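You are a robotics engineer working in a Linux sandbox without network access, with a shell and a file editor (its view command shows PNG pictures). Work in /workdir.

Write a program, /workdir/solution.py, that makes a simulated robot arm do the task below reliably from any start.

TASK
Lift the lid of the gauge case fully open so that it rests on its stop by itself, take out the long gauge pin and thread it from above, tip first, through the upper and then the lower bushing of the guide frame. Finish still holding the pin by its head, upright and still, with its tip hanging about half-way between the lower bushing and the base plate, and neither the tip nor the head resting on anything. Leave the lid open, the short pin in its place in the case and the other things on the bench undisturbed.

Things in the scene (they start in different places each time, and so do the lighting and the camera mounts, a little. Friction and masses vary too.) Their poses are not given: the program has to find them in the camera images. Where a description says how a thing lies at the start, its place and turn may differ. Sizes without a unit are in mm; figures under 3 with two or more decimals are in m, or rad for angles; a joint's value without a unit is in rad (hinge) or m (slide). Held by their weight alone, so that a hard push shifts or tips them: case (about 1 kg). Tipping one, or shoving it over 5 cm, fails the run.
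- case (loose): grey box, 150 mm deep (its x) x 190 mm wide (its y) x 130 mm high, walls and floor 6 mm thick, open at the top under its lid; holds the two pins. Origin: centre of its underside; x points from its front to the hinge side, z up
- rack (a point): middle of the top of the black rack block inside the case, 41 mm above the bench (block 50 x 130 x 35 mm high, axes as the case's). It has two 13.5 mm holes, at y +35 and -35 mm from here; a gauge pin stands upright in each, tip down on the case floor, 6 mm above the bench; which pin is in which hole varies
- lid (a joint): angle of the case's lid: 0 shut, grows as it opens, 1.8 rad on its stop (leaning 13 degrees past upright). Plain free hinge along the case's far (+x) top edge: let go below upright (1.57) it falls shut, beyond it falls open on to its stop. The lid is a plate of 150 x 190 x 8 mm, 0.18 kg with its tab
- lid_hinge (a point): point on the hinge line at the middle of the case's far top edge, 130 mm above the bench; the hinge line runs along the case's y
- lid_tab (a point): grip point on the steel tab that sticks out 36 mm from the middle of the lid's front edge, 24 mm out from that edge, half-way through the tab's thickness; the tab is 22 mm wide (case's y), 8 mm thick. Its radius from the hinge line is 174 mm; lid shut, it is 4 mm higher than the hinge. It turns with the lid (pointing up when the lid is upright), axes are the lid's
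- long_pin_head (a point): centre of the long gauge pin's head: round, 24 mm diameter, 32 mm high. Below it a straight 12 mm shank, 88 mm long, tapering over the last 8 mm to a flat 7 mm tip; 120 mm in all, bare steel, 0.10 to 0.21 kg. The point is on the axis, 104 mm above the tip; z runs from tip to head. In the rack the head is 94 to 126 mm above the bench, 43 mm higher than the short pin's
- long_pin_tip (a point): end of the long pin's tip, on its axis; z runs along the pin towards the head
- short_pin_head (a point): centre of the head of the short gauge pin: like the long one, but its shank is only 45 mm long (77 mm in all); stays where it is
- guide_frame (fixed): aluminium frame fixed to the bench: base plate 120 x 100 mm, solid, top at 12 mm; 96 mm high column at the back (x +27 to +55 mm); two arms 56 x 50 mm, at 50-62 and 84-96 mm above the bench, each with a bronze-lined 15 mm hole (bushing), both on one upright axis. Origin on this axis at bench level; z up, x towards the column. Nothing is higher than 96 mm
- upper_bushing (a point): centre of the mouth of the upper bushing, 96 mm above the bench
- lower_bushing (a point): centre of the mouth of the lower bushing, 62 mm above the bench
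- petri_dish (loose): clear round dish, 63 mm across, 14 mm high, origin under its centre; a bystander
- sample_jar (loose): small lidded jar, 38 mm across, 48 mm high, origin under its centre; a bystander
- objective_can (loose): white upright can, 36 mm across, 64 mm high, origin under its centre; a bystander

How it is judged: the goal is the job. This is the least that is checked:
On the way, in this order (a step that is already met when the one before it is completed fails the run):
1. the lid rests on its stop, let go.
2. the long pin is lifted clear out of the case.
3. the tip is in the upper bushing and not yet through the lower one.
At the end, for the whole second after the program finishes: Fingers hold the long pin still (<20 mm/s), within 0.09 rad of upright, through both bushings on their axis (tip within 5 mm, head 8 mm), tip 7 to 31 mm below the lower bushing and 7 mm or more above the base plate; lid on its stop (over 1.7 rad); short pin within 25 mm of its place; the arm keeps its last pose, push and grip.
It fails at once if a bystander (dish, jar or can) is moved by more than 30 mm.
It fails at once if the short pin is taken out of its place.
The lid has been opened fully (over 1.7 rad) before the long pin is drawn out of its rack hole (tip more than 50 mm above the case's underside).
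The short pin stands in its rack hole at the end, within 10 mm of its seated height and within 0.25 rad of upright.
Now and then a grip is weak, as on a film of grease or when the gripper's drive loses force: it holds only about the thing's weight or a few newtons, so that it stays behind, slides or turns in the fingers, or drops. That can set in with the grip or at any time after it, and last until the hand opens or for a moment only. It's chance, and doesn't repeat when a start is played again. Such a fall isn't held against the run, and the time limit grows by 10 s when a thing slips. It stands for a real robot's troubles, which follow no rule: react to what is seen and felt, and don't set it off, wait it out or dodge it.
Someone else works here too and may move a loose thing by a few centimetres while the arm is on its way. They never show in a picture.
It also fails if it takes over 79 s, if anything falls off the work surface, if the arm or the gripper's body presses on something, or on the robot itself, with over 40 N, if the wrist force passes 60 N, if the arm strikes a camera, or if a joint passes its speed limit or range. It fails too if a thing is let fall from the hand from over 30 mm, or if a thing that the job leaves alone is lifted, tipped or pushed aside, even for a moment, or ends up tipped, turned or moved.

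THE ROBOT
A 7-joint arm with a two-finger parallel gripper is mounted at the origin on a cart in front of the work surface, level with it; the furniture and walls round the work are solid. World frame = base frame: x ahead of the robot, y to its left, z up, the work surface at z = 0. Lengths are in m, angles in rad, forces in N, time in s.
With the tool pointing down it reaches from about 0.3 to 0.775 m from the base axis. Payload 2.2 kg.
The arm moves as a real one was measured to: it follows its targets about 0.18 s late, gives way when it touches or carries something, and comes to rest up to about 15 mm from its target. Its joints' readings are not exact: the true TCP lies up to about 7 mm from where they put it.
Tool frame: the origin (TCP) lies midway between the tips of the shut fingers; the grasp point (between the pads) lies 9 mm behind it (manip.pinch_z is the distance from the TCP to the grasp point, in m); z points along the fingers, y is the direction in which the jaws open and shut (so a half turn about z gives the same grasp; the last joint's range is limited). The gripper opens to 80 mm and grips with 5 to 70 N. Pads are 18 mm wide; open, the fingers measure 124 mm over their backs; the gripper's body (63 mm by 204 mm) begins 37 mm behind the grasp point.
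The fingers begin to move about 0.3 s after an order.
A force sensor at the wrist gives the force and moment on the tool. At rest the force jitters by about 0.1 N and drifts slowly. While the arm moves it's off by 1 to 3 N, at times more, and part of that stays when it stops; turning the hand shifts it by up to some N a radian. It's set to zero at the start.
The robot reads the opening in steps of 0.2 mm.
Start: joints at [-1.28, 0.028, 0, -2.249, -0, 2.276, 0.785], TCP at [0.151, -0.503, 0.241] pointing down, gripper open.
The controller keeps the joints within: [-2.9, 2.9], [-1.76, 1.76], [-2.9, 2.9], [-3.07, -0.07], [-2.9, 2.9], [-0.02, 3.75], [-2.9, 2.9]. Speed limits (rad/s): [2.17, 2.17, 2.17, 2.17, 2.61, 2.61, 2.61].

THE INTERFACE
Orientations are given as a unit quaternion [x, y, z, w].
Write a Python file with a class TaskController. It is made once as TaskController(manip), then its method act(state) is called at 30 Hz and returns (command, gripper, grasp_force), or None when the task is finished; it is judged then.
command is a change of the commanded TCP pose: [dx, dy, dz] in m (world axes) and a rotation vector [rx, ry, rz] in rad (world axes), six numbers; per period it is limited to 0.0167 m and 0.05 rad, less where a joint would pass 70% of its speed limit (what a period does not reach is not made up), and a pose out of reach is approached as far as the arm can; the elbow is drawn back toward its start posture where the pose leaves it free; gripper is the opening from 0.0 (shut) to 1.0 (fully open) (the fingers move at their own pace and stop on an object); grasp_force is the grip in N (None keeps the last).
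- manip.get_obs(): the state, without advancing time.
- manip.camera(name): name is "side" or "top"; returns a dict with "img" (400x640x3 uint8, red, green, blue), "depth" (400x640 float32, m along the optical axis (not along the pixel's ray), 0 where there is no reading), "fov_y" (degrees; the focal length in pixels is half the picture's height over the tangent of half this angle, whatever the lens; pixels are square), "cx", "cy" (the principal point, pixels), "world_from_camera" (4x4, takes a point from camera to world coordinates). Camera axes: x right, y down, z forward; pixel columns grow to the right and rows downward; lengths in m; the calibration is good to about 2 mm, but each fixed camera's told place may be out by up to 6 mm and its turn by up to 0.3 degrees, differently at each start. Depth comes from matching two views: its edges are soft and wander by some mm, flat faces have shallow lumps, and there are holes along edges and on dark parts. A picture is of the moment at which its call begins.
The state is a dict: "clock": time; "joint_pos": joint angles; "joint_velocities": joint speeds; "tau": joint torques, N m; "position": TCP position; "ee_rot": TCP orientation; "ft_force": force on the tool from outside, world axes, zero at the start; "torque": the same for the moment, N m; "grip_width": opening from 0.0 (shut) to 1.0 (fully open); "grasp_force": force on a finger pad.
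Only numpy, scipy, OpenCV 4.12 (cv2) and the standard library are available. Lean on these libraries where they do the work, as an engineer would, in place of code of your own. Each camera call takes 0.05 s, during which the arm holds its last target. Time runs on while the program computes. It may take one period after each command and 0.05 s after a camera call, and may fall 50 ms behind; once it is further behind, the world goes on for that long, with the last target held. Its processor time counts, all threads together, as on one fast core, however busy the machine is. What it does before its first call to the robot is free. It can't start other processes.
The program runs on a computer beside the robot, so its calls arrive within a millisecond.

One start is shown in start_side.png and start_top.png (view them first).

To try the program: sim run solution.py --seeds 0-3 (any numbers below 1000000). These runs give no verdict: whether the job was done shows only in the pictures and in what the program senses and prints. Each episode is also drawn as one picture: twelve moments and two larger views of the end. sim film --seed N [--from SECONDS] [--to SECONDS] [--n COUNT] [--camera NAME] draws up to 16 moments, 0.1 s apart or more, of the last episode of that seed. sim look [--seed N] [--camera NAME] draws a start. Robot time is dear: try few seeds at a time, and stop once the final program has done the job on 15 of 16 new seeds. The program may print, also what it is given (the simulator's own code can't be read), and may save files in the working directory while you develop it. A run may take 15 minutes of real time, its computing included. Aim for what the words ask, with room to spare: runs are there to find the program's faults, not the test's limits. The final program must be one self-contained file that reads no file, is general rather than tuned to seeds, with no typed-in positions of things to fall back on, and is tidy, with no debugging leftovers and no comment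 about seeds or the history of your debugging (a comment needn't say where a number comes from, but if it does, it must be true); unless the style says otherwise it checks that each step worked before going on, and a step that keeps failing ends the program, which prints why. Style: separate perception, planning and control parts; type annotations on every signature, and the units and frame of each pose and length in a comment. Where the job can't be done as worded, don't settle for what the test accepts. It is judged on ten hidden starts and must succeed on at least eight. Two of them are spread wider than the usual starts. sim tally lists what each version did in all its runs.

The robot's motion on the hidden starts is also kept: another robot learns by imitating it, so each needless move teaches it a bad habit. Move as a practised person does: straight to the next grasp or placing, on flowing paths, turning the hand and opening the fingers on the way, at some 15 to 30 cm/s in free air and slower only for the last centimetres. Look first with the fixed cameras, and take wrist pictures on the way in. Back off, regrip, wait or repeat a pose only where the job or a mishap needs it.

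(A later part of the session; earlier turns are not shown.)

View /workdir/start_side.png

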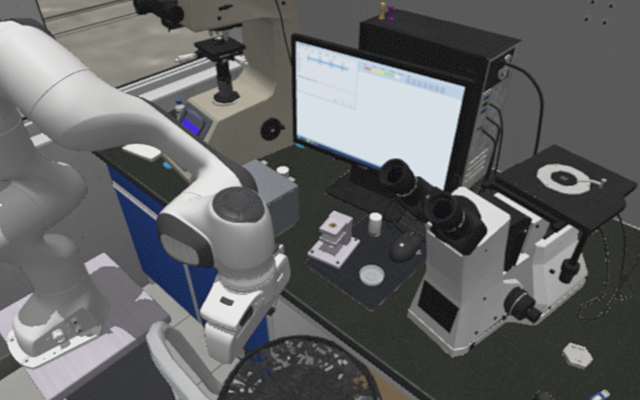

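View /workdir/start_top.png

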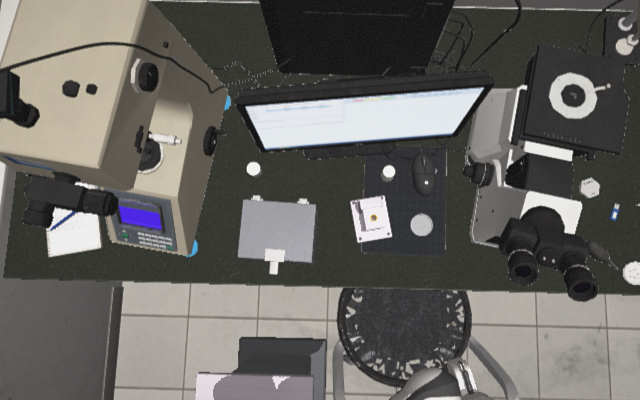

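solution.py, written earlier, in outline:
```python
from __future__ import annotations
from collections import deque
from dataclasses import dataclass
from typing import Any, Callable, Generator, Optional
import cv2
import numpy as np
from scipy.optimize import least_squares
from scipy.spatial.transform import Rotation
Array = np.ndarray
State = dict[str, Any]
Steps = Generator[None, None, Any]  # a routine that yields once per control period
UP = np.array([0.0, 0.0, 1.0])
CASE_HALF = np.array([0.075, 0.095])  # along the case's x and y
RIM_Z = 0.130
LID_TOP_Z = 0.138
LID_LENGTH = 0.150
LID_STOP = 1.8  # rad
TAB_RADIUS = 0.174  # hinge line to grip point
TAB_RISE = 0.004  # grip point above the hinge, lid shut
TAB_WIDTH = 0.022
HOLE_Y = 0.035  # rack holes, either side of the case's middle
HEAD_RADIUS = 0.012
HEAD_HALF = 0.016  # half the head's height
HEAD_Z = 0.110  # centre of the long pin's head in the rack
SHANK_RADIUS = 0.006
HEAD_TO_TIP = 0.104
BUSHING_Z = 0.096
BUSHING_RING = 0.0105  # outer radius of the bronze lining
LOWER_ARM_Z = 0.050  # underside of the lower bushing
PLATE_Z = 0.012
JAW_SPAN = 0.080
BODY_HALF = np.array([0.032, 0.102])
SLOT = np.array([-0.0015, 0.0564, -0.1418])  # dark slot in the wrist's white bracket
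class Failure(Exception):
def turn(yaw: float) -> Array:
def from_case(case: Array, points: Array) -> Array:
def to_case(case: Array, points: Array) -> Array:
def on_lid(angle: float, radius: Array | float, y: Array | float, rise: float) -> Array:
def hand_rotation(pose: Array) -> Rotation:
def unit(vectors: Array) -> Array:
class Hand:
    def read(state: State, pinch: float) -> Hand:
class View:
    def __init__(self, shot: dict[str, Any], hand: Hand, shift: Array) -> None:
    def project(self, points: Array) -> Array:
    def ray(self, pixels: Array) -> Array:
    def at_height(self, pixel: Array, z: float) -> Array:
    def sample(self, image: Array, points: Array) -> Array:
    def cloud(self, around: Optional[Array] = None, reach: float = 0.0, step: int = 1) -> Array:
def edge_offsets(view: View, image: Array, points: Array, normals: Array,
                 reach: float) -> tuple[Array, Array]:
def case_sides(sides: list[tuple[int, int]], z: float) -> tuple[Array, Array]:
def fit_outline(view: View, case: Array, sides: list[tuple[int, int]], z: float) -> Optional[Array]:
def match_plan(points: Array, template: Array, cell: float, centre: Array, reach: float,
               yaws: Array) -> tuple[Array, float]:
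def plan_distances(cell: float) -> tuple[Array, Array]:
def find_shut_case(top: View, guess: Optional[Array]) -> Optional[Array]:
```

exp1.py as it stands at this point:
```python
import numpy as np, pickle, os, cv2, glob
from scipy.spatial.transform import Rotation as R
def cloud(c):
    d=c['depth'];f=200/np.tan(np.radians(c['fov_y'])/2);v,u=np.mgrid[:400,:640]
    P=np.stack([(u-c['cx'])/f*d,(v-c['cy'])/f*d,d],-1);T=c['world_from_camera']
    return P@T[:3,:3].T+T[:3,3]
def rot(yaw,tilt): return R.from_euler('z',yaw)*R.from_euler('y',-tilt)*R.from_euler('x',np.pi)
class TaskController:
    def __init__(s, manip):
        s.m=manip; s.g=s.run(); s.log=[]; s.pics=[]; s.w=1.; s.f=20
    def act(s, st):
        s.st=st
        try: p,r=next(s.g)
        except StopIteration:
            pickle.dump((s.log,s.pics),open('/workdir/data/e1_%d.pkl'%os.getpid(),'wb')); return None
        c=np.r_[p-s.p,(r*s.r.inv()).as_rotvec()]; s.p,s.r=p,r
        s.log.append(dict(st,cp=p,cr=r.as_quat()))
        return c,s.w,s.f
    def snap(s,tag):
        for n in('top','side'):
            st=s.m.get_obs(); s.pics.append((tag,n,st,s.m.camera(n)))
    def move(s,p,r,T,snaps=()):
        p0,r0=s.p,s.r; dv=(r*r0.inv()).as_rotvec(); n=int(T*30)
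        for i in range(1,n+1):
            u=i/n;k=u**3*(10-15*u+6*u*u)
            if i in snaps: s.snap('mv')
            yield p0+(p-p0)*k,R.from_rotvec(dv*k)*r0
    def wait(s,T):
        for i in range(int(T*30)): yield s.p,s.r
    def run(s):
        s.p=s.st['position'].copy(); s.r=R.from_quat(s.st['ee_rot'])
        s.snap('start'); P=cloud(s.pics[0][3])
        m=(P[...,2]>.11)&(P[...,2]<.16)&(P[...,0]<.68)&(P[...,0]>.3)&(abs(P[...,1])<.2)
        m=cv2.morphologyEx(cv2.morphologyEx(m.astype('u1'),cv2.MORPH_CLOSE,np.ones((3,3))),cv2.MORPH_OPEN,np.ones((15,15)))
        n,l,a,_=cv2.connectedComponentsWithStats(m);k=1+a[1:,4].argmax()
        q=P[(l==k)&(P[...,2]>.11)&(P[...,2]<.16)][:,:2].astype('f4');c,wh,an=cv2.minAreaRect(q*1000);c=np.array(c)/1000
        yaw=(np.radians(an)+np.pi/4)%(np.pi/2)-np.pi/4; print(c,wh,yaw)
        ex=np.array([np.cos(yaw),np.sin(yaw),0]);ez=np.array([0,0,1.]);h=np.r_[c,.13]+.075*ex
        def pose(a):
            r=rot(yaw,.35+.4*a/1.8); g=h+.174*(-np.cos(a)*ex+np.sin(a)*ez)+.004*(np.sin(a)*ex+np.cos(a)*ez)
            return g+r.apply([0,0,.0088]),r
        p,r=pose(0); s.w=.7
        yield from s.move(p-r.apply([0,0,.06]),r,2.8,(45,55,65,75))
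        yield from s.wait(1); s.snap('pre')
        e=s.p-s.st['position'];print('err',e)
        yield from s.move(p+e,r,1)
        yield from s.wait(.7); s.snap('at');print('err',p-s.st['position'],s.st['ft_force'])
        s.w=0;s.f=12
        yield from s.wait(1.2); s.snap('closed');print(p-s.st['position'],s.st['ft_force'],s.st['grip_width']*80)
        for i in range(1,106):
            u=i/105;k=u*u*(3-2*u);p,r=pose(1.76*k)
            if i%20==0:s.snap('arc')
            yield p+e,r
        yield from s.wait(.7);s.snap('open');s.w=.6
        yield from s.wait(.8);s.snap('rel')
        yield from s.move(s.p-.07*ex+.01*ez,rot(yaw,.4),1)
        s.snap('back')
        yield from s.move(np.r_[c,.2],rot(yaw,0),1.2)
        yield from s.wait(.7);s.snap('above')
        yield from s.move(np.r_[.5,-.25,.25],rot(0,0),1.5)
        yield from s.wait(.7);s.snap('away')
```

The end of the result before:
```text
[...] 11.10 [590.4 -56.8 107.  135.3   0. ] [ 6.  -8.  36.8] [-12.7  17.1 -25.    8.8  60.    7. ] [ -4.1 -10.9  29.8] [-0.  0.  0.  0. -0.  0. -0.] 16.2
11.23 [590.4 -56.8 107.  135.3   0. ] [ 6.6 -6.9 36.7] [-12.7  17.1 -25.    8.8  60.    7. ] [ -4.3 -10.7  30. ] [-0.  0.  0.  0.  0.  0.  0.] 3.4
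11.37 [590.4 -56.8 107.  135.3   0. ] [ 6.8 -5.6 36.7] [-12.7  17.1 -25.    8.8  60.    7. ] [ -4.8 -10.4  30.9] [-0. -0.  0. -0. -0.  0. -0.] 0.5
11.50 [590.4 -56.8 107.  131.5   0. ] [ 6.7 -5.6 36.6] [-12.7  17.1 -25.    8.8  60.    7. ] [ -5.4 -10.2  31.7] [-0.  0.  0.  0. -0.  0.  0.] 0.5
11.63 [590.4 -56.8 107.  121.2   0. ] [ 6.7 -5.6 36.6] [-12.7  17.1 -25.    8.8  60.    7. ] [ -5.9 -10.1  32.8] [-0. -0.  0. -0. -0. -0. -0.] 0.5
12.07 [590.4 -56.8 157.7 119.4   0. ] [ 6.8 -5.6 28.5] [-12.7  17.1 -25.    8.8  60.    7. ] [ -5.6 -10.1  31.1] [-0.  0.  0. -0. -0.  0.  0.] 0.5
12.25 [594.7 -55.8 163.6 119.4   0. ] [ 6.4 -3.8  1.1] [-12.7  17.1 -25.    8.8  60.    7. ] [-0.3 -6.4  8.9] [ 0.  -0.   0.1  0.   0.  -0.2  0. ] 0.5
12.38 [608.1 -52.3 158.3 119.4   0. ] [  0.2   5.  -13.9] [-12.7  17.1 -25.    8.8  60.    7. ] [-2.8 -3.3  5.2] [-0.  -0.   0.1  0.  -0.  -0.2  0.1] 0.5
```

```bash
cd /workdir; cat > t3.py <<'E'
import pickle,sys,glob,numpy as np
from scipy.spatial.transform import Rotation as R
np.set_printoptions(linewidth=250,precision=1,suppress=True)
DH=[(0,.333,0),(0,0,-1),(0,.316,1),(.0825,0,1),(-.0825,.384,-1),(0,0,1),(.088,0,1)]
def fk(q):
    T=np.eye(4);Z=[];O=[]
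    for (a,d,al),t in zip(DH,q):
        ca,sa=np.cos(al*np.pi/2),np.sin(al*np.pi/2);c,s=np.cos(t),np.sin(t)
        T=T@np.array([[c,-s,0,a],[s*ca,c*ca,-sa,-d*sa],[s*sa,c*sa,ca,d*ca],[0,0,0,1]]);Z.append(T[:3,2]);O.append(T[:3,3])
    p=T[:3,3]+T[:3,2]*(.107+.1122);Z=np.array(Z)
    return p,T[:3,:3]@R.from_euler('z',-np.pi/4).as_matrix(),np.vstack([np.cross(Z,p-np.array(O)).T,Z.T])
if __name__=='__main__':
  log,_=pickle.load(open(glob.glob('data/e1*')[0],'rb'))
  for l in log[::90]:p,r,J=fk(l['joint_pos']);print((p-l['position'])*1e3,(R.from_matrix(r)*R.from_quat(l['ee_rot']).inv()).as_rotvec()*1e3,l['joint_pos'])
  t=np.array([l['clock'] for l in log]);qd=np.array([l['joint_velocities'] for l in log]);qdd=np.gradient(qd,t,axis=0)
  A=[];b=[];D=[]
  for i,l in enumerate(log[1:],1):
    if 6.7<t[i]<12.9 or (np.diff(t[max(i-8,0):i+1])>.04).any():continue
    k=log[i-1];e=np.r_[k['cp']-l['position'],(R.from_quat(k['cr'])*R.from_quat(l['ee_rot']).inv()).as_rotvec()]
    J=fk(l['joint_pos'])[2];W=np.array([1,1,1,.3,.3,.3])
    A.append(W[:,None]*np.hstack([J*qd[i],J*np.tanh(qd[i]/.02),J*qdd[i],J]));b.append(W*e)
  A=np.vstack(A);b=np.hstack(b);x=np.linalg.solve(A.T@A+1e-3*np.eye(28),A.T@b);print(x.reshape(4,7)*1e3,(A@x-b).reshape(-1,6).std(0)*1e3)
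  for l in log[85:200:4]:print('%.2f'%l['clock'],(l['joint_pos']-log[130]['joint_pos'])*1e3,l['joint_velocities']*1e3,l['tau'])
E
python3 t3.py
```

```text
[-0. -0.  0.] [-0.  0.  0.] [-1.3  0.   0.  -2.2  0.   2.3  0.8]
[ 0. -0. -0.] [-0. -0.  0.] [-0.3 -0.1  0.3 -2.8  0.4  3.   0.4]
[ 0. -0.  0.] [-0. -0.  0.] [-0.2  0.1  0.2 -2.7  0.4  3.1  0.3]
[ 0. -0.  0.] [-0. -0.  0.] [-0.2 -0.   0.2 -2.4  0.4  3.   0.3]
[-0. -0.  0.] [-0. -0.  0.] [-0.2  0.2  0.2 -2.1  0.3  3.1  0.4]
[ 0. -0.  0.] [-0. -0.  0.] [-0.1  0.2  0.  -2.1  0.   2.3  0.6]
[[135.7 221.4 152.8 228.3 113.3 181.7 160.8]
 [  4.1  -0.2   4.5   1.7  17.6  11.8  26. ]
 [ 12.3  19.4  12.2  19.8   7.1  12.    9. ]
 [ 31.1  -4.7 -34.2   0.5   6.3  -0.5 -14.3]] [5.1 2.4 3.7 2.7 2.7 2.6]
3.33 [-141.5  -51.8  148.2   -9.2   40.2  -46.4    0. ] [110.2  34.7 -78.3  19.9 -10.4  22.9   0.8] [  0.5 -18.6  -2.   18.3  -0.8   3.3  -0.5]
3.47 [-127.1  -48.9  134.9   -7.8   36.8  -44.6    0. ] [ 102.3   11.3 -113.     3.7  -36.5    6.5   -2.3] [  0.6 -18.7  -1.8  18.4  -0.8   3.3  -0.4]
3.60 [-113.7  -48.1  119.3   -7.6   31.5  -44.1    0. ] [  99.7    4.2 -117.7   -0.8  -41.3    2.5    0. ] [  0.7 -18.7  -1.6  18.3  -0.8   3.3  -0.3]
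3.73 [-100.5  -47.6  103.8   -7.6   26.2  -43.9    0. ] [  99.     3.3 -113.    -1.2  -38.1    2.6    0.2] [  0.8 -18.8  -1.5  18.3  -0.7   3.3  -0.3]
3.87 [-87.4 -47.2  89.2  -7.6  21.4 -43.6   0. ] [  98.     2.9 -106.5   -0.1  -35.2    3.    -0.8] [  0.7 -18.9  -1.5  18.2  -0.8   3.3  -0.2]
4.00 [-74.8 -46.7  75.2  -7.6  16.7 -43.3   0. ] [  90.9    2.2 -102.6   -1.3  -32.7    1.5    0.1] [  0.7 -19.   -1.5  18.2  -0.8   3.3  -0.1]
4.13 [-62.8 -46.1  61.9  -7.6  12.3 -42.9   0. ] [ 86.8   4.9 -96.5  -1.7 -32.    3.1  -1.3] [  0.7 -19.1  -1.5  18.2  -0.8   3.3  -0. ]
4.27 [-51.4 -45.6  49.1  -7.6   8.  -42.5  -0. ] [ 84.6   3.6 -93.4   0.1 -31.5   1.7   0.8] [  0.7 -19.1  -1.4  18.2  -0.8   3.3   0. ]
4.50 [-35.8 -44.9  31.8  -7.6   2.5 -42.   -0. ] [ 44.    1.7 -46.8   0.3 -12.    1.8  -1.3] [  0.7 -19.2  -1.4  18.2  -0.8   3.3   0.1]
4.63 [-28.2 -43.8  23.7  -7.6   0.4 -40.5  -0. ] [ 68.3  23.5 -70.3   0.2 -12.4  28.8   1.6] [  0.8 -18.8  -1.3  18.1  -0.8   3.3   0.2]
4.77 [-17.3 -35.5  13.5  -7.2   0.  -30.9   0. ] [ 94.8 117.  -81.3  13.3  -1.  122.2   1.2] [  0.8 -18.4  -1.2  18.1  -0.5   3.3   0. ]
4.90 [-3.6 -9.8  2.6 -2.4  0.  -7.8  0. ] [106.8 273.8 -79.2  66.2   1.1 220.9  -1.3] [  0.7 -18.9  -1.1  17.9   0.3   3.3  -0.2]
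5.03 [ 9.2 36.4 -5.5 10.4  1.1 26.5 -0. ] [ 73.9 408.9 -27.8 127.6  58.4 280.7  -5.4] [  0.7 -20.4  -0.9  17.5   1.4   3.2  -0.6]
5.17 [ 16.6  94.5  -6.   30.7  22.   63.3 -13.7] [  39.9  443.1    0.2  170.   211.4  258.2 -176.6] [  0.3 -22.7   0.2  17.    1.2   3.2  -0.6]
5.30 [ 18.1 149.3  -4.2  53.5  46.8  93.  -36.8] [   0.   360.2   22.6  158.3  142.   183.5 -139.7] [  0.2 -24.8   1.1  16.5   1.    3.3  -0.5]
5.43 [ 18.1 187.   -0.6  70.9  58.  111.4 -47.9] [  2.3 200.7  28.3  97.9  29.4  92.  -29.9] [ -0.5 -26.    1.1  16.2   1.    3.3  -0.5]
5.57 [ 18.1 202.8   2.4  79.5  58.7 118.4 -48.6] [-3.4 51.  20.2 35.1  0.4 19.5  2. ] [ -1.  -25.8   1.1  16.    1.    3.3  -0.5]
5.70 [ 15.9 204.8   5.9  81.9  58.7 119.  -48.6] [-25.7  -0.6  28.9   9.4  -1.7   1.    0.3] [ -1.  -25.3   1.   15.9   0.8   3.3  -0.4]
5.83 [ 11.7 204.8  10.1  82.5  58.7 119.  -48.6] [-35.8  -0.2  32.9   1.8   0.9   0.2   0.2] [ -0.9 -25.3   1.1  15.9   0.5   3.3  -0.4]
5.97 [  6.8 204.8  14.5  82.6  58.7 119.  -48.6] [-37.8  -1.   31.9   1.8   0.8  -0.5   0.5] [ -0.9 -25.3   1.2  15.9   0.4   3.2  -0.4]
6.10 [  2.  204.8  19.   82.6  58.7 119.1 -48.6] [-34.6   0.7  34.6   1.5  -0.1   0.3   0.9] [ -0.9 -25.3   1.1  15.9   0.2   3.3  -0.4]
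6.33 [ -4.3 204.8  24.8  82.6  58.7 119.2 -48.6] [-21.4  -1.9  19.3  -0.6  -0.8  -0.9  -1.5] [ -0.9 -25.2   1.2  15.9  -0.    3.3  -0.3]
6.47 [ -7.6 204.8  28.1  82.6  58.7 119.3 -48.6] [-28.3  -0.2  27.8   0.4  -1.1   1.4   0.4] [ -0.9 -25.2   1.2  15.9  -0.2   3.2  -0.3]
6.60 [-11.6 204.8  31.9  82.6  58.7 119.5 -48.6] [-29.6   0.9  28.2  -0.2  -0.1   2.8  -0.4] [ -0.9 -25.2   1.2  15.8  -0.3   3.3  -0.3]
6.73 [-15.7 204.8  35.7  82.6  58.7 119.6 -48.6] [-30.1   0.6  29.2  -0.5   0.8   0.9  -1.5] [ -0.9 -25.2   1.2  15.8  -0.5   3.3  -0.2]
6.87 [-19.9 204.8  39.2  82.6  58.7 119.9 -48.6] [-39.4   0.7  11.7   0.4   0.5   3.2   0.1] [ -0.6 -25.2   1.5  15.8  -0.7   3.2  -0.2]
7.00 [-24.1 204.9  42.8  82.6  58.7 119.9 -48.6] [-27.8   1.3  29.    0.7   1.2  -0.8  -1.3] [ -0.8 -25.1   1.3  15.8  -0.9   3.2  -0.2]
7.13 [-27.9 205.   46.3  82.6  58.  119.9 -48.6] [-27.6  -0.3  24.6  -1.6 -13.5   0.6   0.4] [ -0.9 -25.1   1.3  15.8  -0.9   3.3  -0.1]
7.27 [-31.8 205.1  49.7  82.6  56.  119.9 -48.6] [-29.    0.3  23.3  -0.1 -14.7  -0.1  -1.4] [ -0.9 -25.1   1.3  15.8  -1.    3.3  -0.1]
```

```bash
cd /workdir; cat > ld.py <<'E'
import pickle,numpy as np,gzip
np.set_printoptions(linewidth=250,precision=1,suppress=True)
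def load(f):
    if f.endswith('gz'):
        log,pics=pickle.load(gzip.open(f))
        for p in pics:p[2]['depth']=p[2]['depth'].astype('f4')/1e4
        return log,pics
    u=pickle._Unpickler(open(f,'rb'))
    try:return u.load()
    except Exception as e:pass
    S=u.metastack+[u.stack]
    log=[s for st in S for s in st if isinstance(s,list) and s and isinstance(s[0],dict)][0]
    return log,[s for st in S for s in st if isinstance(s,tuple) and len(s)==4]
E
cat > v7.py <<'E'
from ld import *
from solution import *
import glob
rows=[]
for f in sorted(glob.glob('data/r_*pkl')):
    log,pics=load(f);ims=[]
    for n,st,c,i in pics:
        if n!='side' or not 5<st['clock']<9:continue
        v=View(c,Hand.read(st,.0088),i['shift']);u,w=v.project(from_case(i['case'],np.array([-.02,0,.11]))).astype(int)
        ims.append(cv2.resize(np.clip(c['img'][w-22:w+22,u-25:u+25,::-1]*2.,0,255).astype('u1'),None,fx=4,fy=4,interpolation=cv2.INTER_NEAREST))
    rows.append(np.hstack((ims+[ims[0]*0]*9)[:9]))
log,pics=load('data/r_4029_2055.pkl');ims=[]
for n,st,c,i in pics:
    if n!='side' or st['clock']<11:continue
    v=View(c,Hand.read(st,.0088),i['shift']);u,w=v.project(v.hand.point-.05*UP).astype(int)
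    ims.append(cv2.resize(np.clip(c['img'][w-40:w+40,u-25:u+25,::-1]*1.5,0,255).astype('u1'),None,fx=4,fy=4,interpolation=cv2.INTER_NEAREST))
rows.append(np.hstack((ims+[ims[0]*0]*9)[:9]))
cv2.imwrite('a.png',np.vstack(rows))
for l in log[340::3]: print('%.2f'%l['clock'],l['ref']*1e3,(l['point']-l['due'])*1e3,l['trim']*1e3,l['ft_force'],'%.1f %.1f'%(l['grip_width']*80,l['grasp_force']))
E
python3 v7.py
```

View /workdir/a.png

```text
12.58 [ 561.5  -15.4  268.8 -202.7    0. ] [-6.1  0.3  3.8] [-2.7  1.7 -3.5 27.3 37.6 22.6] [-6.  -1.2 -1.2] 23.0 49.4
12.73 [ 565.6  -45.8  269.  -202.7    0. ] [-5.5  1.7  2.1] [-0.9  1.2 -4.1 29.9 38.7 22.7] [-6.6 -1.7 -1.2] 23.0 49.4
12.88 [ 571.   -85.3  269.  -202.7    0. ] [-6.6  3.8  2.5] [ 0.6  0.2 -4.6 31.8 39.4 22.7] [-6.8 -0.5 -1.4] 23.0 49.4
12.98 [ 574.7 -113.   269.  -202.7    0. ] [-7.6  3.8  3.3] [ 1.6 -0.4 -5.  32.7 39.7 23. ] [-6.4 -1.  -1.4] 23.0 49.4
13.13 [ 580.4 -154.6  269.  -202.7    0. ] [-8.2  2.4  3.8] [ 2.9 -0.9 -5.7 33.8 40.1 23.7] [-6.1 -2.5 -1.2] 23.0 49.4
13.28 [ 586.  -196.3  269.  -202.7    0. ] [-8.4  1.2  2.8] [ 4.3 -1.  -6.2 34.7 40.1 24.9] [-6.4 -2.  -2.6] 23.0 49.4
13.43 [ 591.4 -236.3  269.  -202.7    0. ] [-7.9  2.4  2. ] [ 5.7 -1.2 -6.6 35.4 39.8 26. ] [-6.7 -1.5 -1.1] 23.0 49.4
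13.58 [ 595.7 -267.8  269.  -202.7    0. ] [-7.   2.4  2. ] [ 6.8 -1.6 -6.9 35.9 39.2 26.9] [-5.6 -3.3 -1.6] 23.0 49.4
13.73 [ 598.2 -286.1  269.  -202.7    0. ] [-6.1 -0.4  1.3] [ 8.1 -1.6 -7.2 36.3 38.2 28.1] [-6.2 -3.2 -1.3] 23.0 49.4
13.88 [ 599.  -292.3  268.6 -202.7    0. ] [-4.1 -2.  -0.1] [ 9.3 -1.  -7.2 36.2 36.2 29.1] [-6.6 -3.6 -1.9] 23.0 49.4
14.03 [ 599.1 -292.8  265.1 -202.7    0. ] [-0.7 -2.1 -1.4] [ 9.6 -0.2 -6.7 35.5 33.4 29.3] [-6.3 -2.5 -1.6] 23.0 49.4
14.18 [ 599.1 -292.8  256.  -202.7    0. ] [ 2.4 -0.7 -1.1] [ 8.5  0.  -6.2 34.9 30.7 28.3] [-6.  -2.2 -1.4] 23.0 49.4
14.33 [ 599.1 -292.8  242.4 -202.7    0. ] [2.7 0.4 1.4] [ 7.5 -0.2 -6.7 33.6 26.3 26.9] [-6.2 -2.1 -1.3] 23.0 49.4
14.48 [ 599.1 -292.8  227.7 -202.7    0. ] [4.  0.2 4.7] [ 6.3 -0.3 -8.4 31.9 21.  25.5] [-6.3 -1.9 -0.7] 23.0 49.4
14.63 [ 599.1 -292.8  216.3 -202.7    0. ] [ 6.2 -0.8  4.5] [ 4.3  0.  -9.9 31.  17.4 24.3] [-5.8 -2.4 -1.8] 23.0 49.4
14.73 [ 599.1 -292.8  211.6 -202.7    0. ] [ 6.2 -1.2  1.8] [  3.    0.3 -10.3  30.7  15.5  23.7] [-6.  -2.5 -1.3] 23.0 49.4
14.88 [ 599.1 -292.8  209.  -202.7    0. ] [ 4.8 -1.5 -2.4] [ 1.3  0.8 -9.3 30.1 12.5 22.9] [-6.1 -2.7 -2.9] 23.0 49.4
15.03 [ 599.1 -292.8  208.9 -202.7    0. ] [ 3.3 -1.5 -3.5] [ 0.2  1.4 -7.8 29.5 10.1 22.5] [-6.3 -2.3 -2. ] 23.0 49.4
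15.18 [ 599.1 -292.8  208.9 -202.7    0. ] [ 3.4 -1.7 -2.8] [-0.9  2.  -6.9 29.2  9.1 22.3] [-6.4 -2.1 -1.5] 23.0 49.4
15.28 [ 599.1 -292.8  208.9 -202.7    0. ] [ 3.7 -1.8 -2.5] [-1.8  2.4 -6.4 28.9  9.  22.1] [-6.1 -2.2 -1.5] 23.0 49.4
15.38 [ 599.1 -292.8  208.9 -202.7    0. ] [ 3.7 -1.6 -2.3] [-2.6  2.7 -5.9 28.6  9.  22. ] [-6.3 -2.5 -1.7] 23.0 49.4
15.48 [ 599.1 -292.8  208.9 -202.7    0. ] [ 3.3 -1.3 -2. ] [-3.4  3.  -5.4 27.9  9.2 21.9] [-6.6 -2.2 -1.6] 23.0 49.4
15.58 [ 599.1 -292.8  208.9 -202.7    0. ] [ 2.7 -0.9 -1.5] [-4.   3.2 -5.1 27.1  9.5 21.8] [-5.9 -2.6 -1.8] 23.0 49.4
15.68 [ 599.1 -292.8  208.9 -202.7    0. ] [ 2.  -0.5 -0.9] [-4.4  3.3 -4.9 26.1  9.9 21.7] [-5.3 -2.  -1.9] 23.0 49.4
15.78 [ 599.1 -292.8  208.9 -202.7    0. ] [ 1.4 -0.2 -0.4] [-4.7  3.3 -4.8 25.  10.5 21.6] [-5.6 -1.8 -2. ] 23.0 49.4
15.88 [ 599.1 -292.8  208.9 -202.7    0. ] [ 1.   0.2 -0.1] [-4.9  3.3 -4.8 23.6 11.2 21.6] [-6.  -1.9 -1.9] 23.0 49.4
16.03 [ 599.1 -292.8  208.6 -202.7    0. ] [0.5 0.5 0.1] [-5.1  3.1 -4.9 21.3 12.4 21.5] [-6.  -1.8 -1.7] 23.0 49.4
16.13 [ 599.1 -292.8  207.4 -202.7    0. ] [ 0.3  0.6 -0. ] [-5.1  3.  -4.9 19.8 13.2 21.5] [-6.2 -1.8 -1.8] 23.0 49.4
16.23 [ 599.1 -292.8  205.1 -202.7    0. ] [0.2 0.7 0. ] [-5.2  2.8 -4.9 18.2 14.1 21.5] [-6.  -1.8 -1.7] 23.0 49.4
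16.33 [ 599.1 -292.8  201.4 -202.7    0. ] [0.  0.9 0.4] [-5.2  2.6 -5.  16.6 15.  21.4] [-6.3 -2.  -1.3] 23.0 49.4
16.43 [ 599.1 -292.8  196.6 -202.7    0. ] [-0.5  1.1  1.2] [-5.1  2.3 -5.3 14.9 16.1 21.4] [-6.3 -2.5 -1.5] 23.0 49.4
16.53 [ 599.1 -292.8  190.9 -202.7    0. ] [-1.3  1.6  2.4] [-4.7  1.9 -5.9 13.3 17.2 21.5] [-6.  -1.9 -1.4] 23.0 49.4
16.63 [ 599.1 -292.8  184.9 -202.7    0. ] [-2.4  2.1  3.9] [-4.2  1.4 -6.8 11.7 18.4 21.5] [-6.3 -1.7 -1.6] 23.0 49.4
16.73 [ 599.1 -292.8  178.9 -202.7    0. ] [-3.1  2.5  4.7] [-3.4  0.9 -7.9 10.1 19.6 21.5] [-6.1 -1.5 -1.1] 23.0 49.4
```

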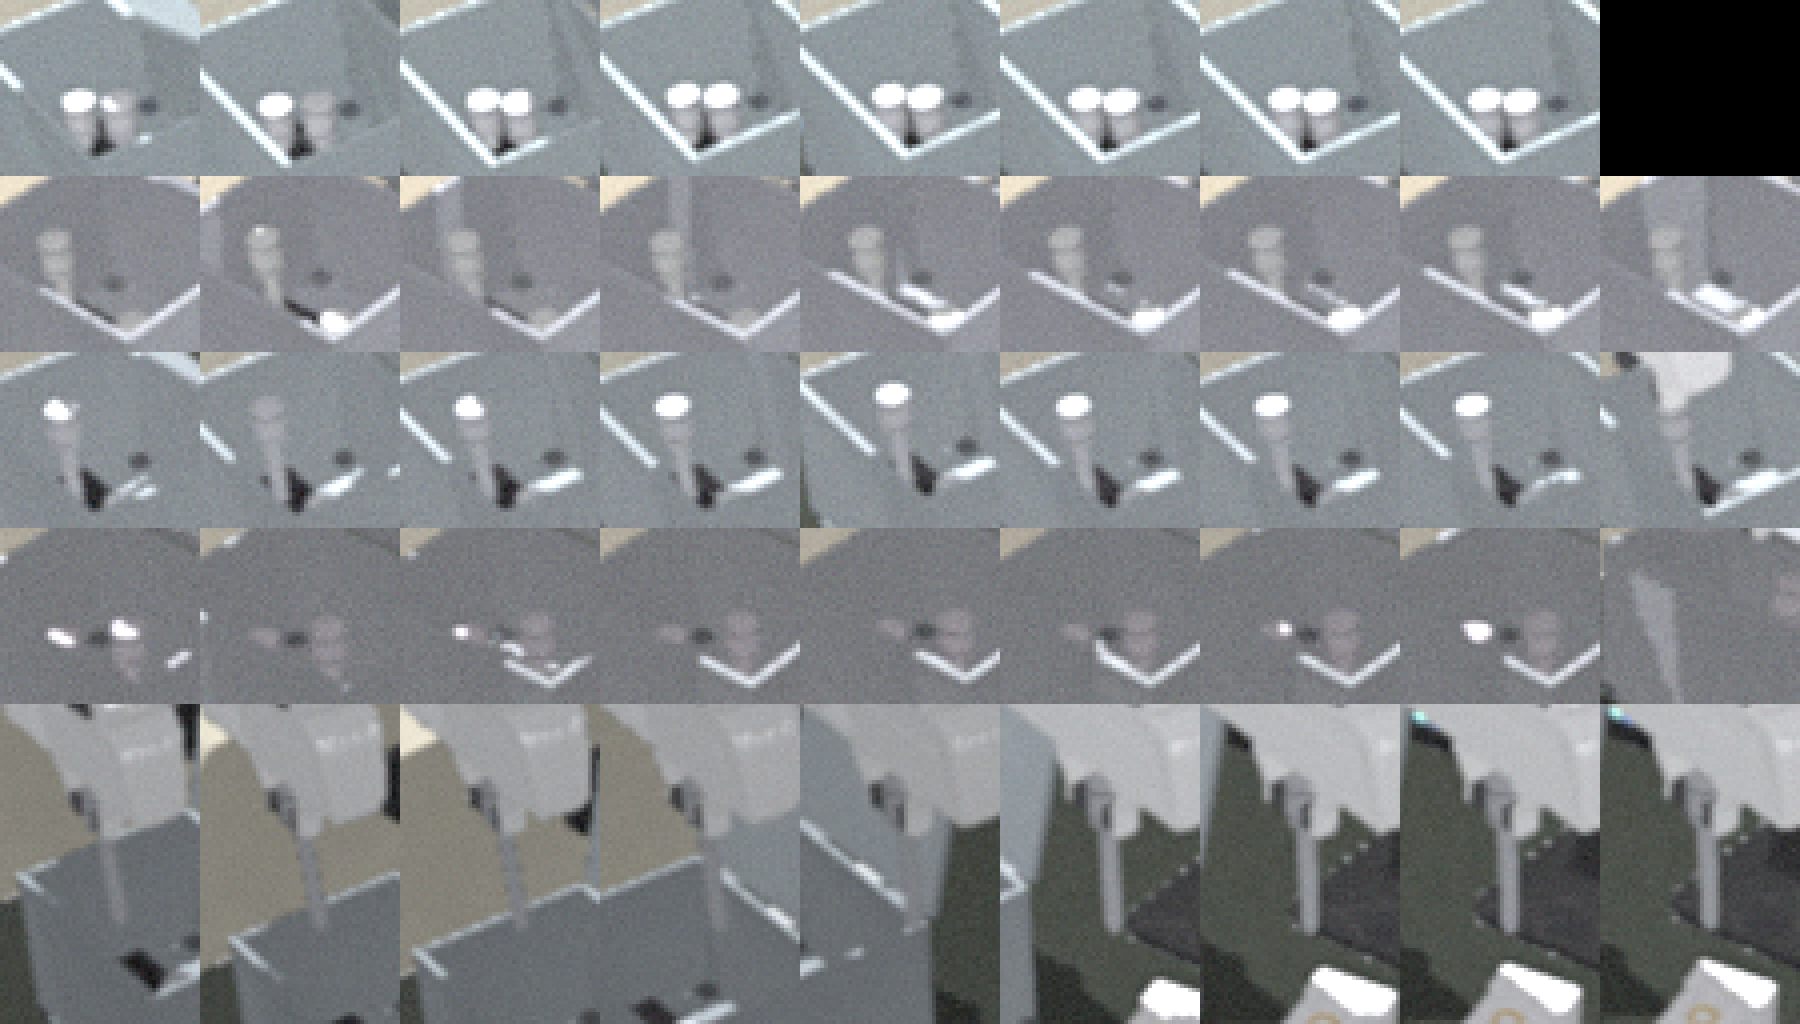

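```bash
cd /workdir; rm data/r_3890* data/r_4042*.bak 2>/dev/null; python3 - <<'E'
s=open('exp1.py').read()
s=s[:s.index("        s.snap('start')")].replace('e1_','e2_')+'''        mv=s.move;A=np.array
        yield from mv(A([.42,0,.22]),rot(0,.1),2.8); yield from s.wait(.5)
        for p,y,t,T in [([.42,0,.32],0,.1,1.2),([.58,0,.38],0,.5,1.5),([.5,-.03,.3],.2,0,1.3),([.5,-.03,.2],.2,0,1.5),([.5,-.03,.33],.2,0,1),([.55,-.28,.3],-.2,0,1.8),([.55,-.28,.2],-.2,0,1.5),([.555,-.28,.2],-.2,0,.4),([.54,-.28,.2],-.2,0,.4),([.54,-.27,.2],-.2,0,.4),([.54,-.29,.2],-.2,0,.4),([.54,-.29,.21],-.2,0,.4),([.48,-.2,.27],.1,0,1),([.48,-.2,.17],.1,0,2.5)]:
            yield from mv(A(p),rot(y,t),T); yield from s.wait(.5)
'''
open('exp2.py','w').write(s)
E
sim run exp2.py --seeds 0-1
cat > t4.py <<'E'
from t3 import *
np.set_printoptions(precision=2)
Kq=np.diag([40,30,50,25,35,25,10.]);Dq=np.diag([4,6,5,5,3,2,1.]);Kx=np.diag([750]*3+[15]*3);Dx=np.diag([37]*3+[2]*3)
for f in sorted(glob.glob('data/e2*')):
  log,_=pickle.load(open(f,'rb'));t=np.array([l['clock'] for l in log]);q=np.array([l['joint_pos'] for l in log]);qd=np.array([l['joint_velocities'] for l in log]);tau=np.array([l['tau'] for l in log])
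  qdd=np.gradient(qd,t,axis=0)
  # gravity basis + friction from tau
  for j in range(7):
    m=abs(qd[:,j])>.02;G=[]
    for k in q:
        p,r,J=fk(k);c=np.cos;s=np.sin
        G.append([1,J[2,j],(J[:3,j]+np.cross(J[3:,j],r[:,2]))[2],(J[:3,j]+np.cross(J[3:,j],r[:,0]))[2],s(k[1]),c(k[1]),s(k[1]-k[3]),c(k[1]-k[3]),k[2]])
    A=np.c_[np.sign(qd[:,j]),qd[:,j],qdd[:,j],np.array(G)][m];x=np.linalg.lstsq(A,tau[m,j],rcond=None)[0];print(j,x[:3],(A@x-tau[m,j]).std().round(2),m.sum())
  for l in log[100:330:3]:
    e=np.r_[l['cp']-l['position'],(R.from_quat(l['cr'])*R.from_quat(l['ee_rot']).inv()).as_rotvec()]
    if f==sorted(glob.glob('data/e2*'))[0]:print('%.2f'%l['clock'],(np.linalg.pinv(fk(l['joint_pos'])[2])@e*1e3).round(),(l['joint_velocities']*1e3).round(),l['tau'])
E
python3 t4.py
```

```text
seed 0: ran (26.9 s)
  peaks (forces smoothed over 0.04 s; joint_speed as a share of its limit): {'wrist_N': 1.37, 'joint_speed': 0.33}
seed 1: ran (26.9 s)
  peaks (forces smoothed over 0.04 s; joint_speed as a share of its limit): {'wrist_N': 1.36, 'joint_speed': 0.33}
seed 0 drawn, picture: /workdir/pics/film_15_0.png
seed 1 drawn, picture: /workdir/pics/film_15_1.png
2 run
0 [ 0.75 -1.36  1.21] 0.22 368
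1 [1.   0.18 1.33] 0.28 377
2 [ 0.49 -0.25  1.44] 0.14 382
3 [ 1.54 -0.5   0.41] 0.29 366
4 [ 1.02 -0.12  0.06] 0.02 175
5 [ 0.48 -0.08  0.05] 0.05 351
6 [ 0.53 -0.07  0.04] 0.02 206
3.33 [-5. 17.  7. 13. -8. 10. 15.] [ 111.   10. -116.   -0.  -58.    2.   42.] [  0.77 -14.78  -3.17  20.57  -0.36   2.94   0.52]
3.43 [-5. 13.  6. 15. -7.  4. 14.] [ 109.    8. -113.   -1.  -54.    1.   39.] [  0.74 -14.98  -3.15  20.65  -0.35   2.91   0.54]
3.53 [ -4.   0.   4.  20.  -6. -14.  13.] [ 106.   -1. -111.    4.  -51.   -1.   34.] [  0.78 -15.36  -3.08  20.9   -0.34   2.79   0.52]
3.63 [ -2. -20.   0.  27.  -4. -44.  11.] [ 108.    0. -118.   34.  -44.   -1.   28.] [  0.77 -16.23  -3.04  21.14  -0.31   2.28   0.52]
3.73 [ -1. -48.  -3.  34.  -3. -82.  10.] [ 111.    0. -123.   98.  -38.  -91.   21.] [  0.75 -17.81  -3.    21.45  -0.35   1.92   0.56]
3.83 [   1.  -76.   -6.   37.   -2. -111.   10.] [ 104.  -61. -134.  167.  -38. -264.   15.] [  0.78 -19.08  -2.95  21.76  -0.33   2.01   0.53]
3.93 [   1.  -92.   -6.   38.   -3. -125.   11.] [  97. -167. -138.  206.  -39. -397.   14.] [  0.86 -19.11  -2.88  21.88  -0.33   2.03   0.53]
4.03 [   0.  -91.   -6.   38.   -5. -123.   12.] [  95. -246. -134.  223.  -40. -471.   18.] [  0.86 -18.27  -2.87  21.87  -0.32   2.02   0.51]
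4.13 [  -1.  -78.   -4.   36.   -7. -110.   13.] [  89. -271. -125.  220.  -42. -475.   26.] [  0.79 -17.06  -2.99  21.8   -0.31   2.02   0.53]
4.23 [ -2. -58.  -2.  31.  -8. -87.  14.] [  86. -245. -113.  195.  -44. -417.   30.] [  0.76 -15.92  -3.03  21.8   -0.26   2.05   0.51]
4.33 [ -3. -39.   0.  22.  -8. -62.  14.] [  80. -183.  -99.  153.  -48. -316.   31.] [  0.72 -15.12  -3.12  21.82  -0.23   2.04   0.54]
4.43 [ -4. -23.   2.  13.  -8. -39.  13.] [  77. -110.  -89.   95.  -44. -197.   32.] [  0.73 -14.7   -3.13  21.97  -0.21   2.07   0.5 ]
4.53 [ -4. -15.   4.   6.  -8. -24.  13.] [ 73. -40. -77.  42. -43. -84.  32.] [  0.74 -14.82  -3.12  22.24  -0.22   2.06   0.52]
4.63 [ -4. -13.   4.   4.  -7. -20.  13.] [ 71.   0. -72.   4. -40. -18.  30.] [  0.75 -15.27  -3.03  22.68  -0.17   2.04   0.53]
4.73 [ -4. -12.   4.   4.  -7. -18.  13.] [ 67.   0. -64.  -1. -38.  -6.  29.] [  0.81 -15.28  -2.98  22.74  -0.16   2.05   0.56]
4.83 [ -4. -12.   4.   4.  -7. -18.  13.] [ 66.   0. -63.   1. -36.  -3.  27.] [  0.81 -15.25  -2.9   22.7   -0.19   2.04   0.53]
4.93 [ -4. -11.   4.   4.  -7. -17.  13.] [ 63.   0. -60.  -1. -34.  -1.  26.] [  0.77 -15.24  -2.9   22.66  -0.19   2.06   0.52]
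5.03 [ -4. -11.   4.   4.  -7. -17.  13.] [ 62.  -1. -59.  -0. -33.  -1.  26.] [  0.78 -15.24  -2.81  22.66  -0.2    2.03   0.53]
5.13 [ -4.  -8.   5.   7.  -7. -12.  13.] [ 59.  -1. -57.  -1. -30.  -0.  25.] [  0.81 -15.19  -2.78  22.67  -0.21   2.05   0.54]
5.23 [-4. -0.  5. 14. -7.  0. 14.] [ 55.   0. -54.   2. -28.  -1.  22.] [  0.76 -15.26  -2.72  23.04  -0.25   2.35   0.54]
5.33 [-5. 13.  6. 26. -7. 22. 14.] [ 51.   1. -49.  25. -28.  -2.  22.] [  0.77 -15.07  -2.72  23.56  -0.17   2.97   0.51]
5.43 [-6. 33.  7. 41. -7. 51. 14.] [ 44.   3. -43.  58. -24. 107.  23.] [  0.78 -14.24  -2.62  23.59  -0.19   3.18   0.53]
5.53 [-7. 58.  8. 58. -7. 75. 15.] [ 41.  42. -37. 101. -22. 241.  26.] [  0.75 -13.38  -2.57  23.5   -0.2    3.18   0.53]
5.63 [-8. 80.  9. 73. -7. 94. 15.] [ 39. 131. -31. 163. -26. 357.  26.] [  0.71 -13.37  -2.56  23.38  -0.2    3.15   0.52]
5.73 [ -8.  96.  10.  84.  -8. 106.  16.] [ 35. 224. -28. 224. -29. 443.  26.] [  0.73 -14.12  -2.5   23.42  -0.18   3.16   0.53]
5.83 [ -9. 104.  10.  91.  -9. 110.  17.] [ 32. 296. -28. 272. -33. 496.  27.] [  0.72 -15.27  -2.38  23.35  -0.18   3.19   0.52]
5.93 [ -8. 105.  10.  92. -11. 107.  18.] [ 28. 342. -23. 306. -34. 506.  28.] [  0.74 -16.65  -2.2   23.32  -0.19   3.22   0.54]
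6.03 [ -8.  98.  10.  87. -12.  97.  19.] [ 26. 354. -23. 312. -38. 481.  28.] [  0.75 -18.14  -2.1   23.34  -0.23   3.25   0.52]
6.13 [ -7.  86.   9.  78. -13.  82.  20.] [ 27. 339. -22. 298. -40. 420.  25.] [  0.78 -19.63  -1.89  23.27  -0.19   3.27   0.5 ]
6.23 [ -7.  69.   8.  64. -14.  63.  20.] [ 29. 294. -25. 262. -37. 336.  24.] [  0.8  -20.98  -1.78  23.28  -0.23   3.29   0.49]
6.33 [ -6.  50.   7.  49. -14.  43.  20.] [ 28. 231. -26. 206. -31. 235.  20.] [  0.8  -22.08  -1.66  23.37  -0.21   3.34   0.53]
6.43 [ -5.  33.   6.  33. -14.  27.  20.] [ 30. 160. -29. 143. -23. 136.  16.] [  0.75 -22.86  -1.56  23.44  -0.24   3.41   0.52]
6.53 [ -5.  21.   6.  22. -13.  17.  20.] [ 31.  86. -31.  78. -17.  56.  12.] [  0.76 -23.22  -1.51  23.55  -0.21   3.44   0.5 ]
6.63 [ -5.  15.   6.  17. -13.  14.  20.] [ 31.  30. -30.  34. -12.  11.   7.] [  0.74 -23.29  -1.52  23.65  -0.21   3.5    0.5 ]
6.73 [ -5.  14.   5.  15. -13.  14.  20.] [ 30.  -1. -28.   8. -12.  -0.   7.] [  0.78 -23.03  -1.48  23.67  -0.24   3.54   0.52]
6.83 [ -5.  14.   5.  14. -13.  14.  20.] [ 31.  -0. -29.   3. -10.   1.   8.] [  0.73 -23.07  -1.48  23.68  -0.24   3.5    0.51]
6.93 [ -5.  14.   5.  14. -13.  14.  20.] [ 27.  -1. -28.  -1.  -8.  -1.   6.] [  0.72 -23.06  -1.5   23.71  -0.2    3.54   0.51]
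7.03 [ -5.  14.   5.  14. -13.  13.  19.] [ 26.  -0. -26.   1. -11.  -2.   7.] [  0.73 -23.03  -1.47  23.71  -0.21   3.52   0.52]
7.13 [ -4.  14.   4.  14. -12.   5.  14.] [ 26.   3. -27.  -2.  -7.  -1.   2.] [  0.7  -23.03  -1.45  23.63  -0.24   3.47   0.5 ]
7.23 [ -3.  13.  -0.  15.  -8. -18.  -0.] [ 30.   2. -32.  -1.  -4.   2.  -0.] [  0.67 -22.8   -1.5   23.32  -0.24   3.06   0.43]
7.33 [ -1.  11.  -7.  15.  -2. -58. -26.] [ 35.  12. -45.  -1.  -0. -73.   0.] [  0.65 -22.65  -1.53  22.85  -0.23   2.41   0.09]
7.43 [  2.   9. -15.  16.   5. -97. -60.] [  42.    6.  -62.   -0.   -6. -280.   -0.] [  0.56 -22.87  -1.54  23.02  -0.23   2.42  -0.47]
7.53 [   3.   11.  -22.   19.    9. -127.  -92.] [  36.   -0.  -81.    1.   -0. -459. -135.] [  0.4  -22.85  -1.68  23.12  -0.14   2.44  -0.58]
7.63 [   2.   16.  -25.   24.    7. -145. -108.] [  19.    7.  -94.   -1.    0. -583. -253.] [  0.43 -22.69  -1.55  23.27  -0.14   2.45  -0.58]
7.73 [  -0.   25.  -23.   30.   -1. -150. -109.] [   4.   24.  -96.    5.   -5. -644. -314.] [  0.62 -22.59  -1.31  23.43  -0.24   2.49  -0.54]
7.83 [  -2.   34.  -19.   35.  -10. -141. -101.] [   0.   59.  -90.   19.  -43. -642. -314.] [  0.66 -22.64  -1.08  23.49  -0.25   2.48  -0.49]
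7.93 [  -3.   39.  -15.   37.  -16. -122.  -88.] [   1.   91.  -78.   35.  -68. -580. -281.] [  0.64 -22.93  -0.9   23.41  -0.24   2.38  -0.51]
8.03 [ -3.  38. -11.  37. -18. -96. -73.] [   0.  109.  -56.   44.  -74. -473. -228.] [  0.56 -23.38  -0.88  23.28  -0.2    2.3   -0.52]
8.13 [ -2.  33.  -8.  34. -16. -68. -58.] [  -0.  108.  -35.   43.  -67. -338. -166.] [  0.47 -23.95  -0.85  23.26  -0.21   2.18  -0.46]
8.23 [ -2.  25.  -5.  31. -13. -44. -45.] [   0.   85.  -21.   39.  -44. -204. -106.] [  0.49 -24.35  -0.87  23.19  -0.16   2.12  -0.51]
8.33 [ -1.  18.  -4.  27. -10. -29. -37.] [  0.  51.  -6.  30. -20. -94. -56.] [  0.46 -24.54  -0.88  23.1   -0.2    2.02  -0.52]
8.43 [ -1.  15.  -4.  25.  -9. -23. -33.] [ -0.  19.   0.  21.  -4. -35. -25.] [  0.42 -24.4   -0.95  22.86  -0.21   1.89  -0.55]
8.53 [ -1.  14.  -4.  23.  -9. -21. -31.] [  0.  -0.   2.  11.  -1. -16. -11.] [  0.42 -24.16  -0.98  22.75  -0.22   1.87  -0.54]
8.63 [ -1.  14.  -4.  22.  -9. -20. -31.] [ 0. -1.  1.  7.  2. -7. -4.] [  0.44 -24.11  -0.93  22.65  -0.22   1.86  -0.52]
8.73 [ -1.  14.  -4.  22.  -9. -19. -30.] [ 2.  1. -1.  4.  1. -1. -1.] [  0.4  -24.09  -0.96  22.67  -0.18   1.84  -0.54]
8.83 [ -1.  14.  -4.  21.  -9. -19. -30.] [ 1.  0.  1.  0. -0. -1. -1.] [  0.41 -24.09  -0.96  22.71  -0.23   1.83  -0.55]
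8.93 [ -1.  15.  -4.  20.  -9. -16. -30.] [-1. -1. -0.  1.  2. -0. -1.] [  0.41 -24.1   -0.96  22.68  -0.21   1.85  -0.56]
9.03 [ -1.  19.  -4.  15.  -9.  -8. -30.] [ 0.  2.  1.  2.  0. -1. -0.] [  0.42 -23.82  -1.    22.43  -0.21   1.88  -0.54]
9.13 [ -1.  24.  -4.   7.  -9.   7. -30.] [ 1. 18. -0.  2.  0.  1.  1.] [  0.4  -23.53  -0.99  21.94  -0.22   2.07  -0.55]
9.23 [ -1.  30.  -3.  -5.  -9.  27. -30.] [-0. 53. -1. -0.  1. -1.  1.] [  0.41 -23.34  -1.01  21.31  -0.2    2.42  -0.52]
9.33 [ -1.  34.  -3. -19.  -9.  53. -30.] [  0. 100.   0.   1.   0.  42.   0.] [  0.37 -23.36  -0.99  20.49  -0.25   2.81  -0.52]
9.43 [ -1.  36.  -3. -34.  -9.  74. -30.] [  1. 155.   2. -11.   1. 147.  -0.] [  0.38 -23.65  -0.96  19.44  -0.24   2.77  -0.56]
9.53 [ -2.  36.  -3. -45.  -9.  86. -30.] [  2. 186.  -1. -75.  -1. 245.   1.] [  0.38 -24.3   -0.96  19.28  -0.27   2.71  -0.5 ]
9.63 [ -2.  35.  -3. -48.  -9.  90. -30.] [  -1.  204.   -0. -116.   -2.  304.   -1.] [  0.39 -25.16  -0.92  19.43  -0.28   2.74  -0.53]
9.73 [ -2.  34.  -3. -46.  -9.  88. -30.] [   1.  211.    1. -129.   -2.  323.   -0.] [  0.41 -25.98  -0.89  19.53  -0.27   2.75  -0.53]
9.83 [ -2.  30.  -2. -41. -10.  80. -29.] [  -1.  204.    1. -120.   -2.  313.   -1.] [  0.41 -26.72  -0.81  19.44  -0.3    2.75  -0.55]
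9.93 [ -2.  24.  -2. -35. -10.  70. -29.] [  2. 185.   1. -98.   0. 276.  -0.] [  0.44 -27.26  -0.79  19.33  -0.31   2.71  -0.52]
10.03 [ -2.  17.  -2. -29. -10.  57. -29.] [  1. 155.  -1. -74.  -3. 224.   1.] [  0.46 -27.71  -0.73  19.14  -0.3    2.71  -0.51]
10.13 [ -2.   8.  -2. -24. -10.  44. -29.] [ -1. 117.  -0. -43.  -3. 158.  -2.] [  0.45 -28.07  -0.73  18.93  -0.33   2.73  -0.52]
10.23 [ -3.   0.  -2. -21. -10.  33. -28.] [  1.  71.   0. -24.  -2.  95.  -1.] [  0.49 -28.22  -0.74  18.8   -0.34   2.69  -0.51]
10.33 [ -3.  -5.  -2. -20. -10.  26. -28.] [-1. 28.  0. -6. -0. 40.  1.] [  0.46 -28.09  -0.72  18.62  -0.32   2.72  -0.54]
10.43 [ -3.  -6.  -2. -19. -10.  24. -28.] [-1. -1. -0. -1. -1.  3.  0.] [  0.49 -27.8   -0.73  18.36  -0.32   2.71  -0.56]
10.53 [ -3.  -6.  -2. -19. -10.  24. -28.] [-2.  1. -1.  1.  2.  5. -1.] [  0.47 -27.8   -0.76  18.35  -0.32   2.7   -0.54]
10.63 [ -3.  -6.  -2. -19. -10.  24. -28.] [-1. -1. -1.  0. -1. -1.  0.] [  0.47 -27.8   -0.74  18.36  -0.35   2.7   -0.54]
10.73 [ -3.  -6.  -2. -19. -10.  24. -28.] [ 1.  1. -0. -0.  1.  1. -1.] [  0.49 -27.83  -0.69  18.35  -0.35   2.7   -0.52]
10.83 [ -3.  -6.  -2. -19. -10.  23. -28.] [ 2. -1. -1.  0.  1.  1.  1.] [  0.45 -27.8   -0.71  18.39  -0.33   2.66  -0.56]
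10.93 [ -3. -14.  -2. -16. -10.  12. -28.] [ 1. -1.  0.  0.  2.  1. -0.] [  0.47 -27.94  -0.76  18.47  -0.35   2.71  -0.53]
0 [ 0.76 -1.38  1.21] 0.22 365
1 [1.   0.19 1.33] 0.28 376
2 [ 0.49 -0.24  1.45] 0.14 380
3 [ 1.54 -0.5   0.41] 0.29 363
4 [ 1.02 -0.12  0.06] 0.02 171
5 [ 0.48 -0.07  0.04] 0.05 350
6 [ 0.53 -0.11  0.03] 0.02 205
```

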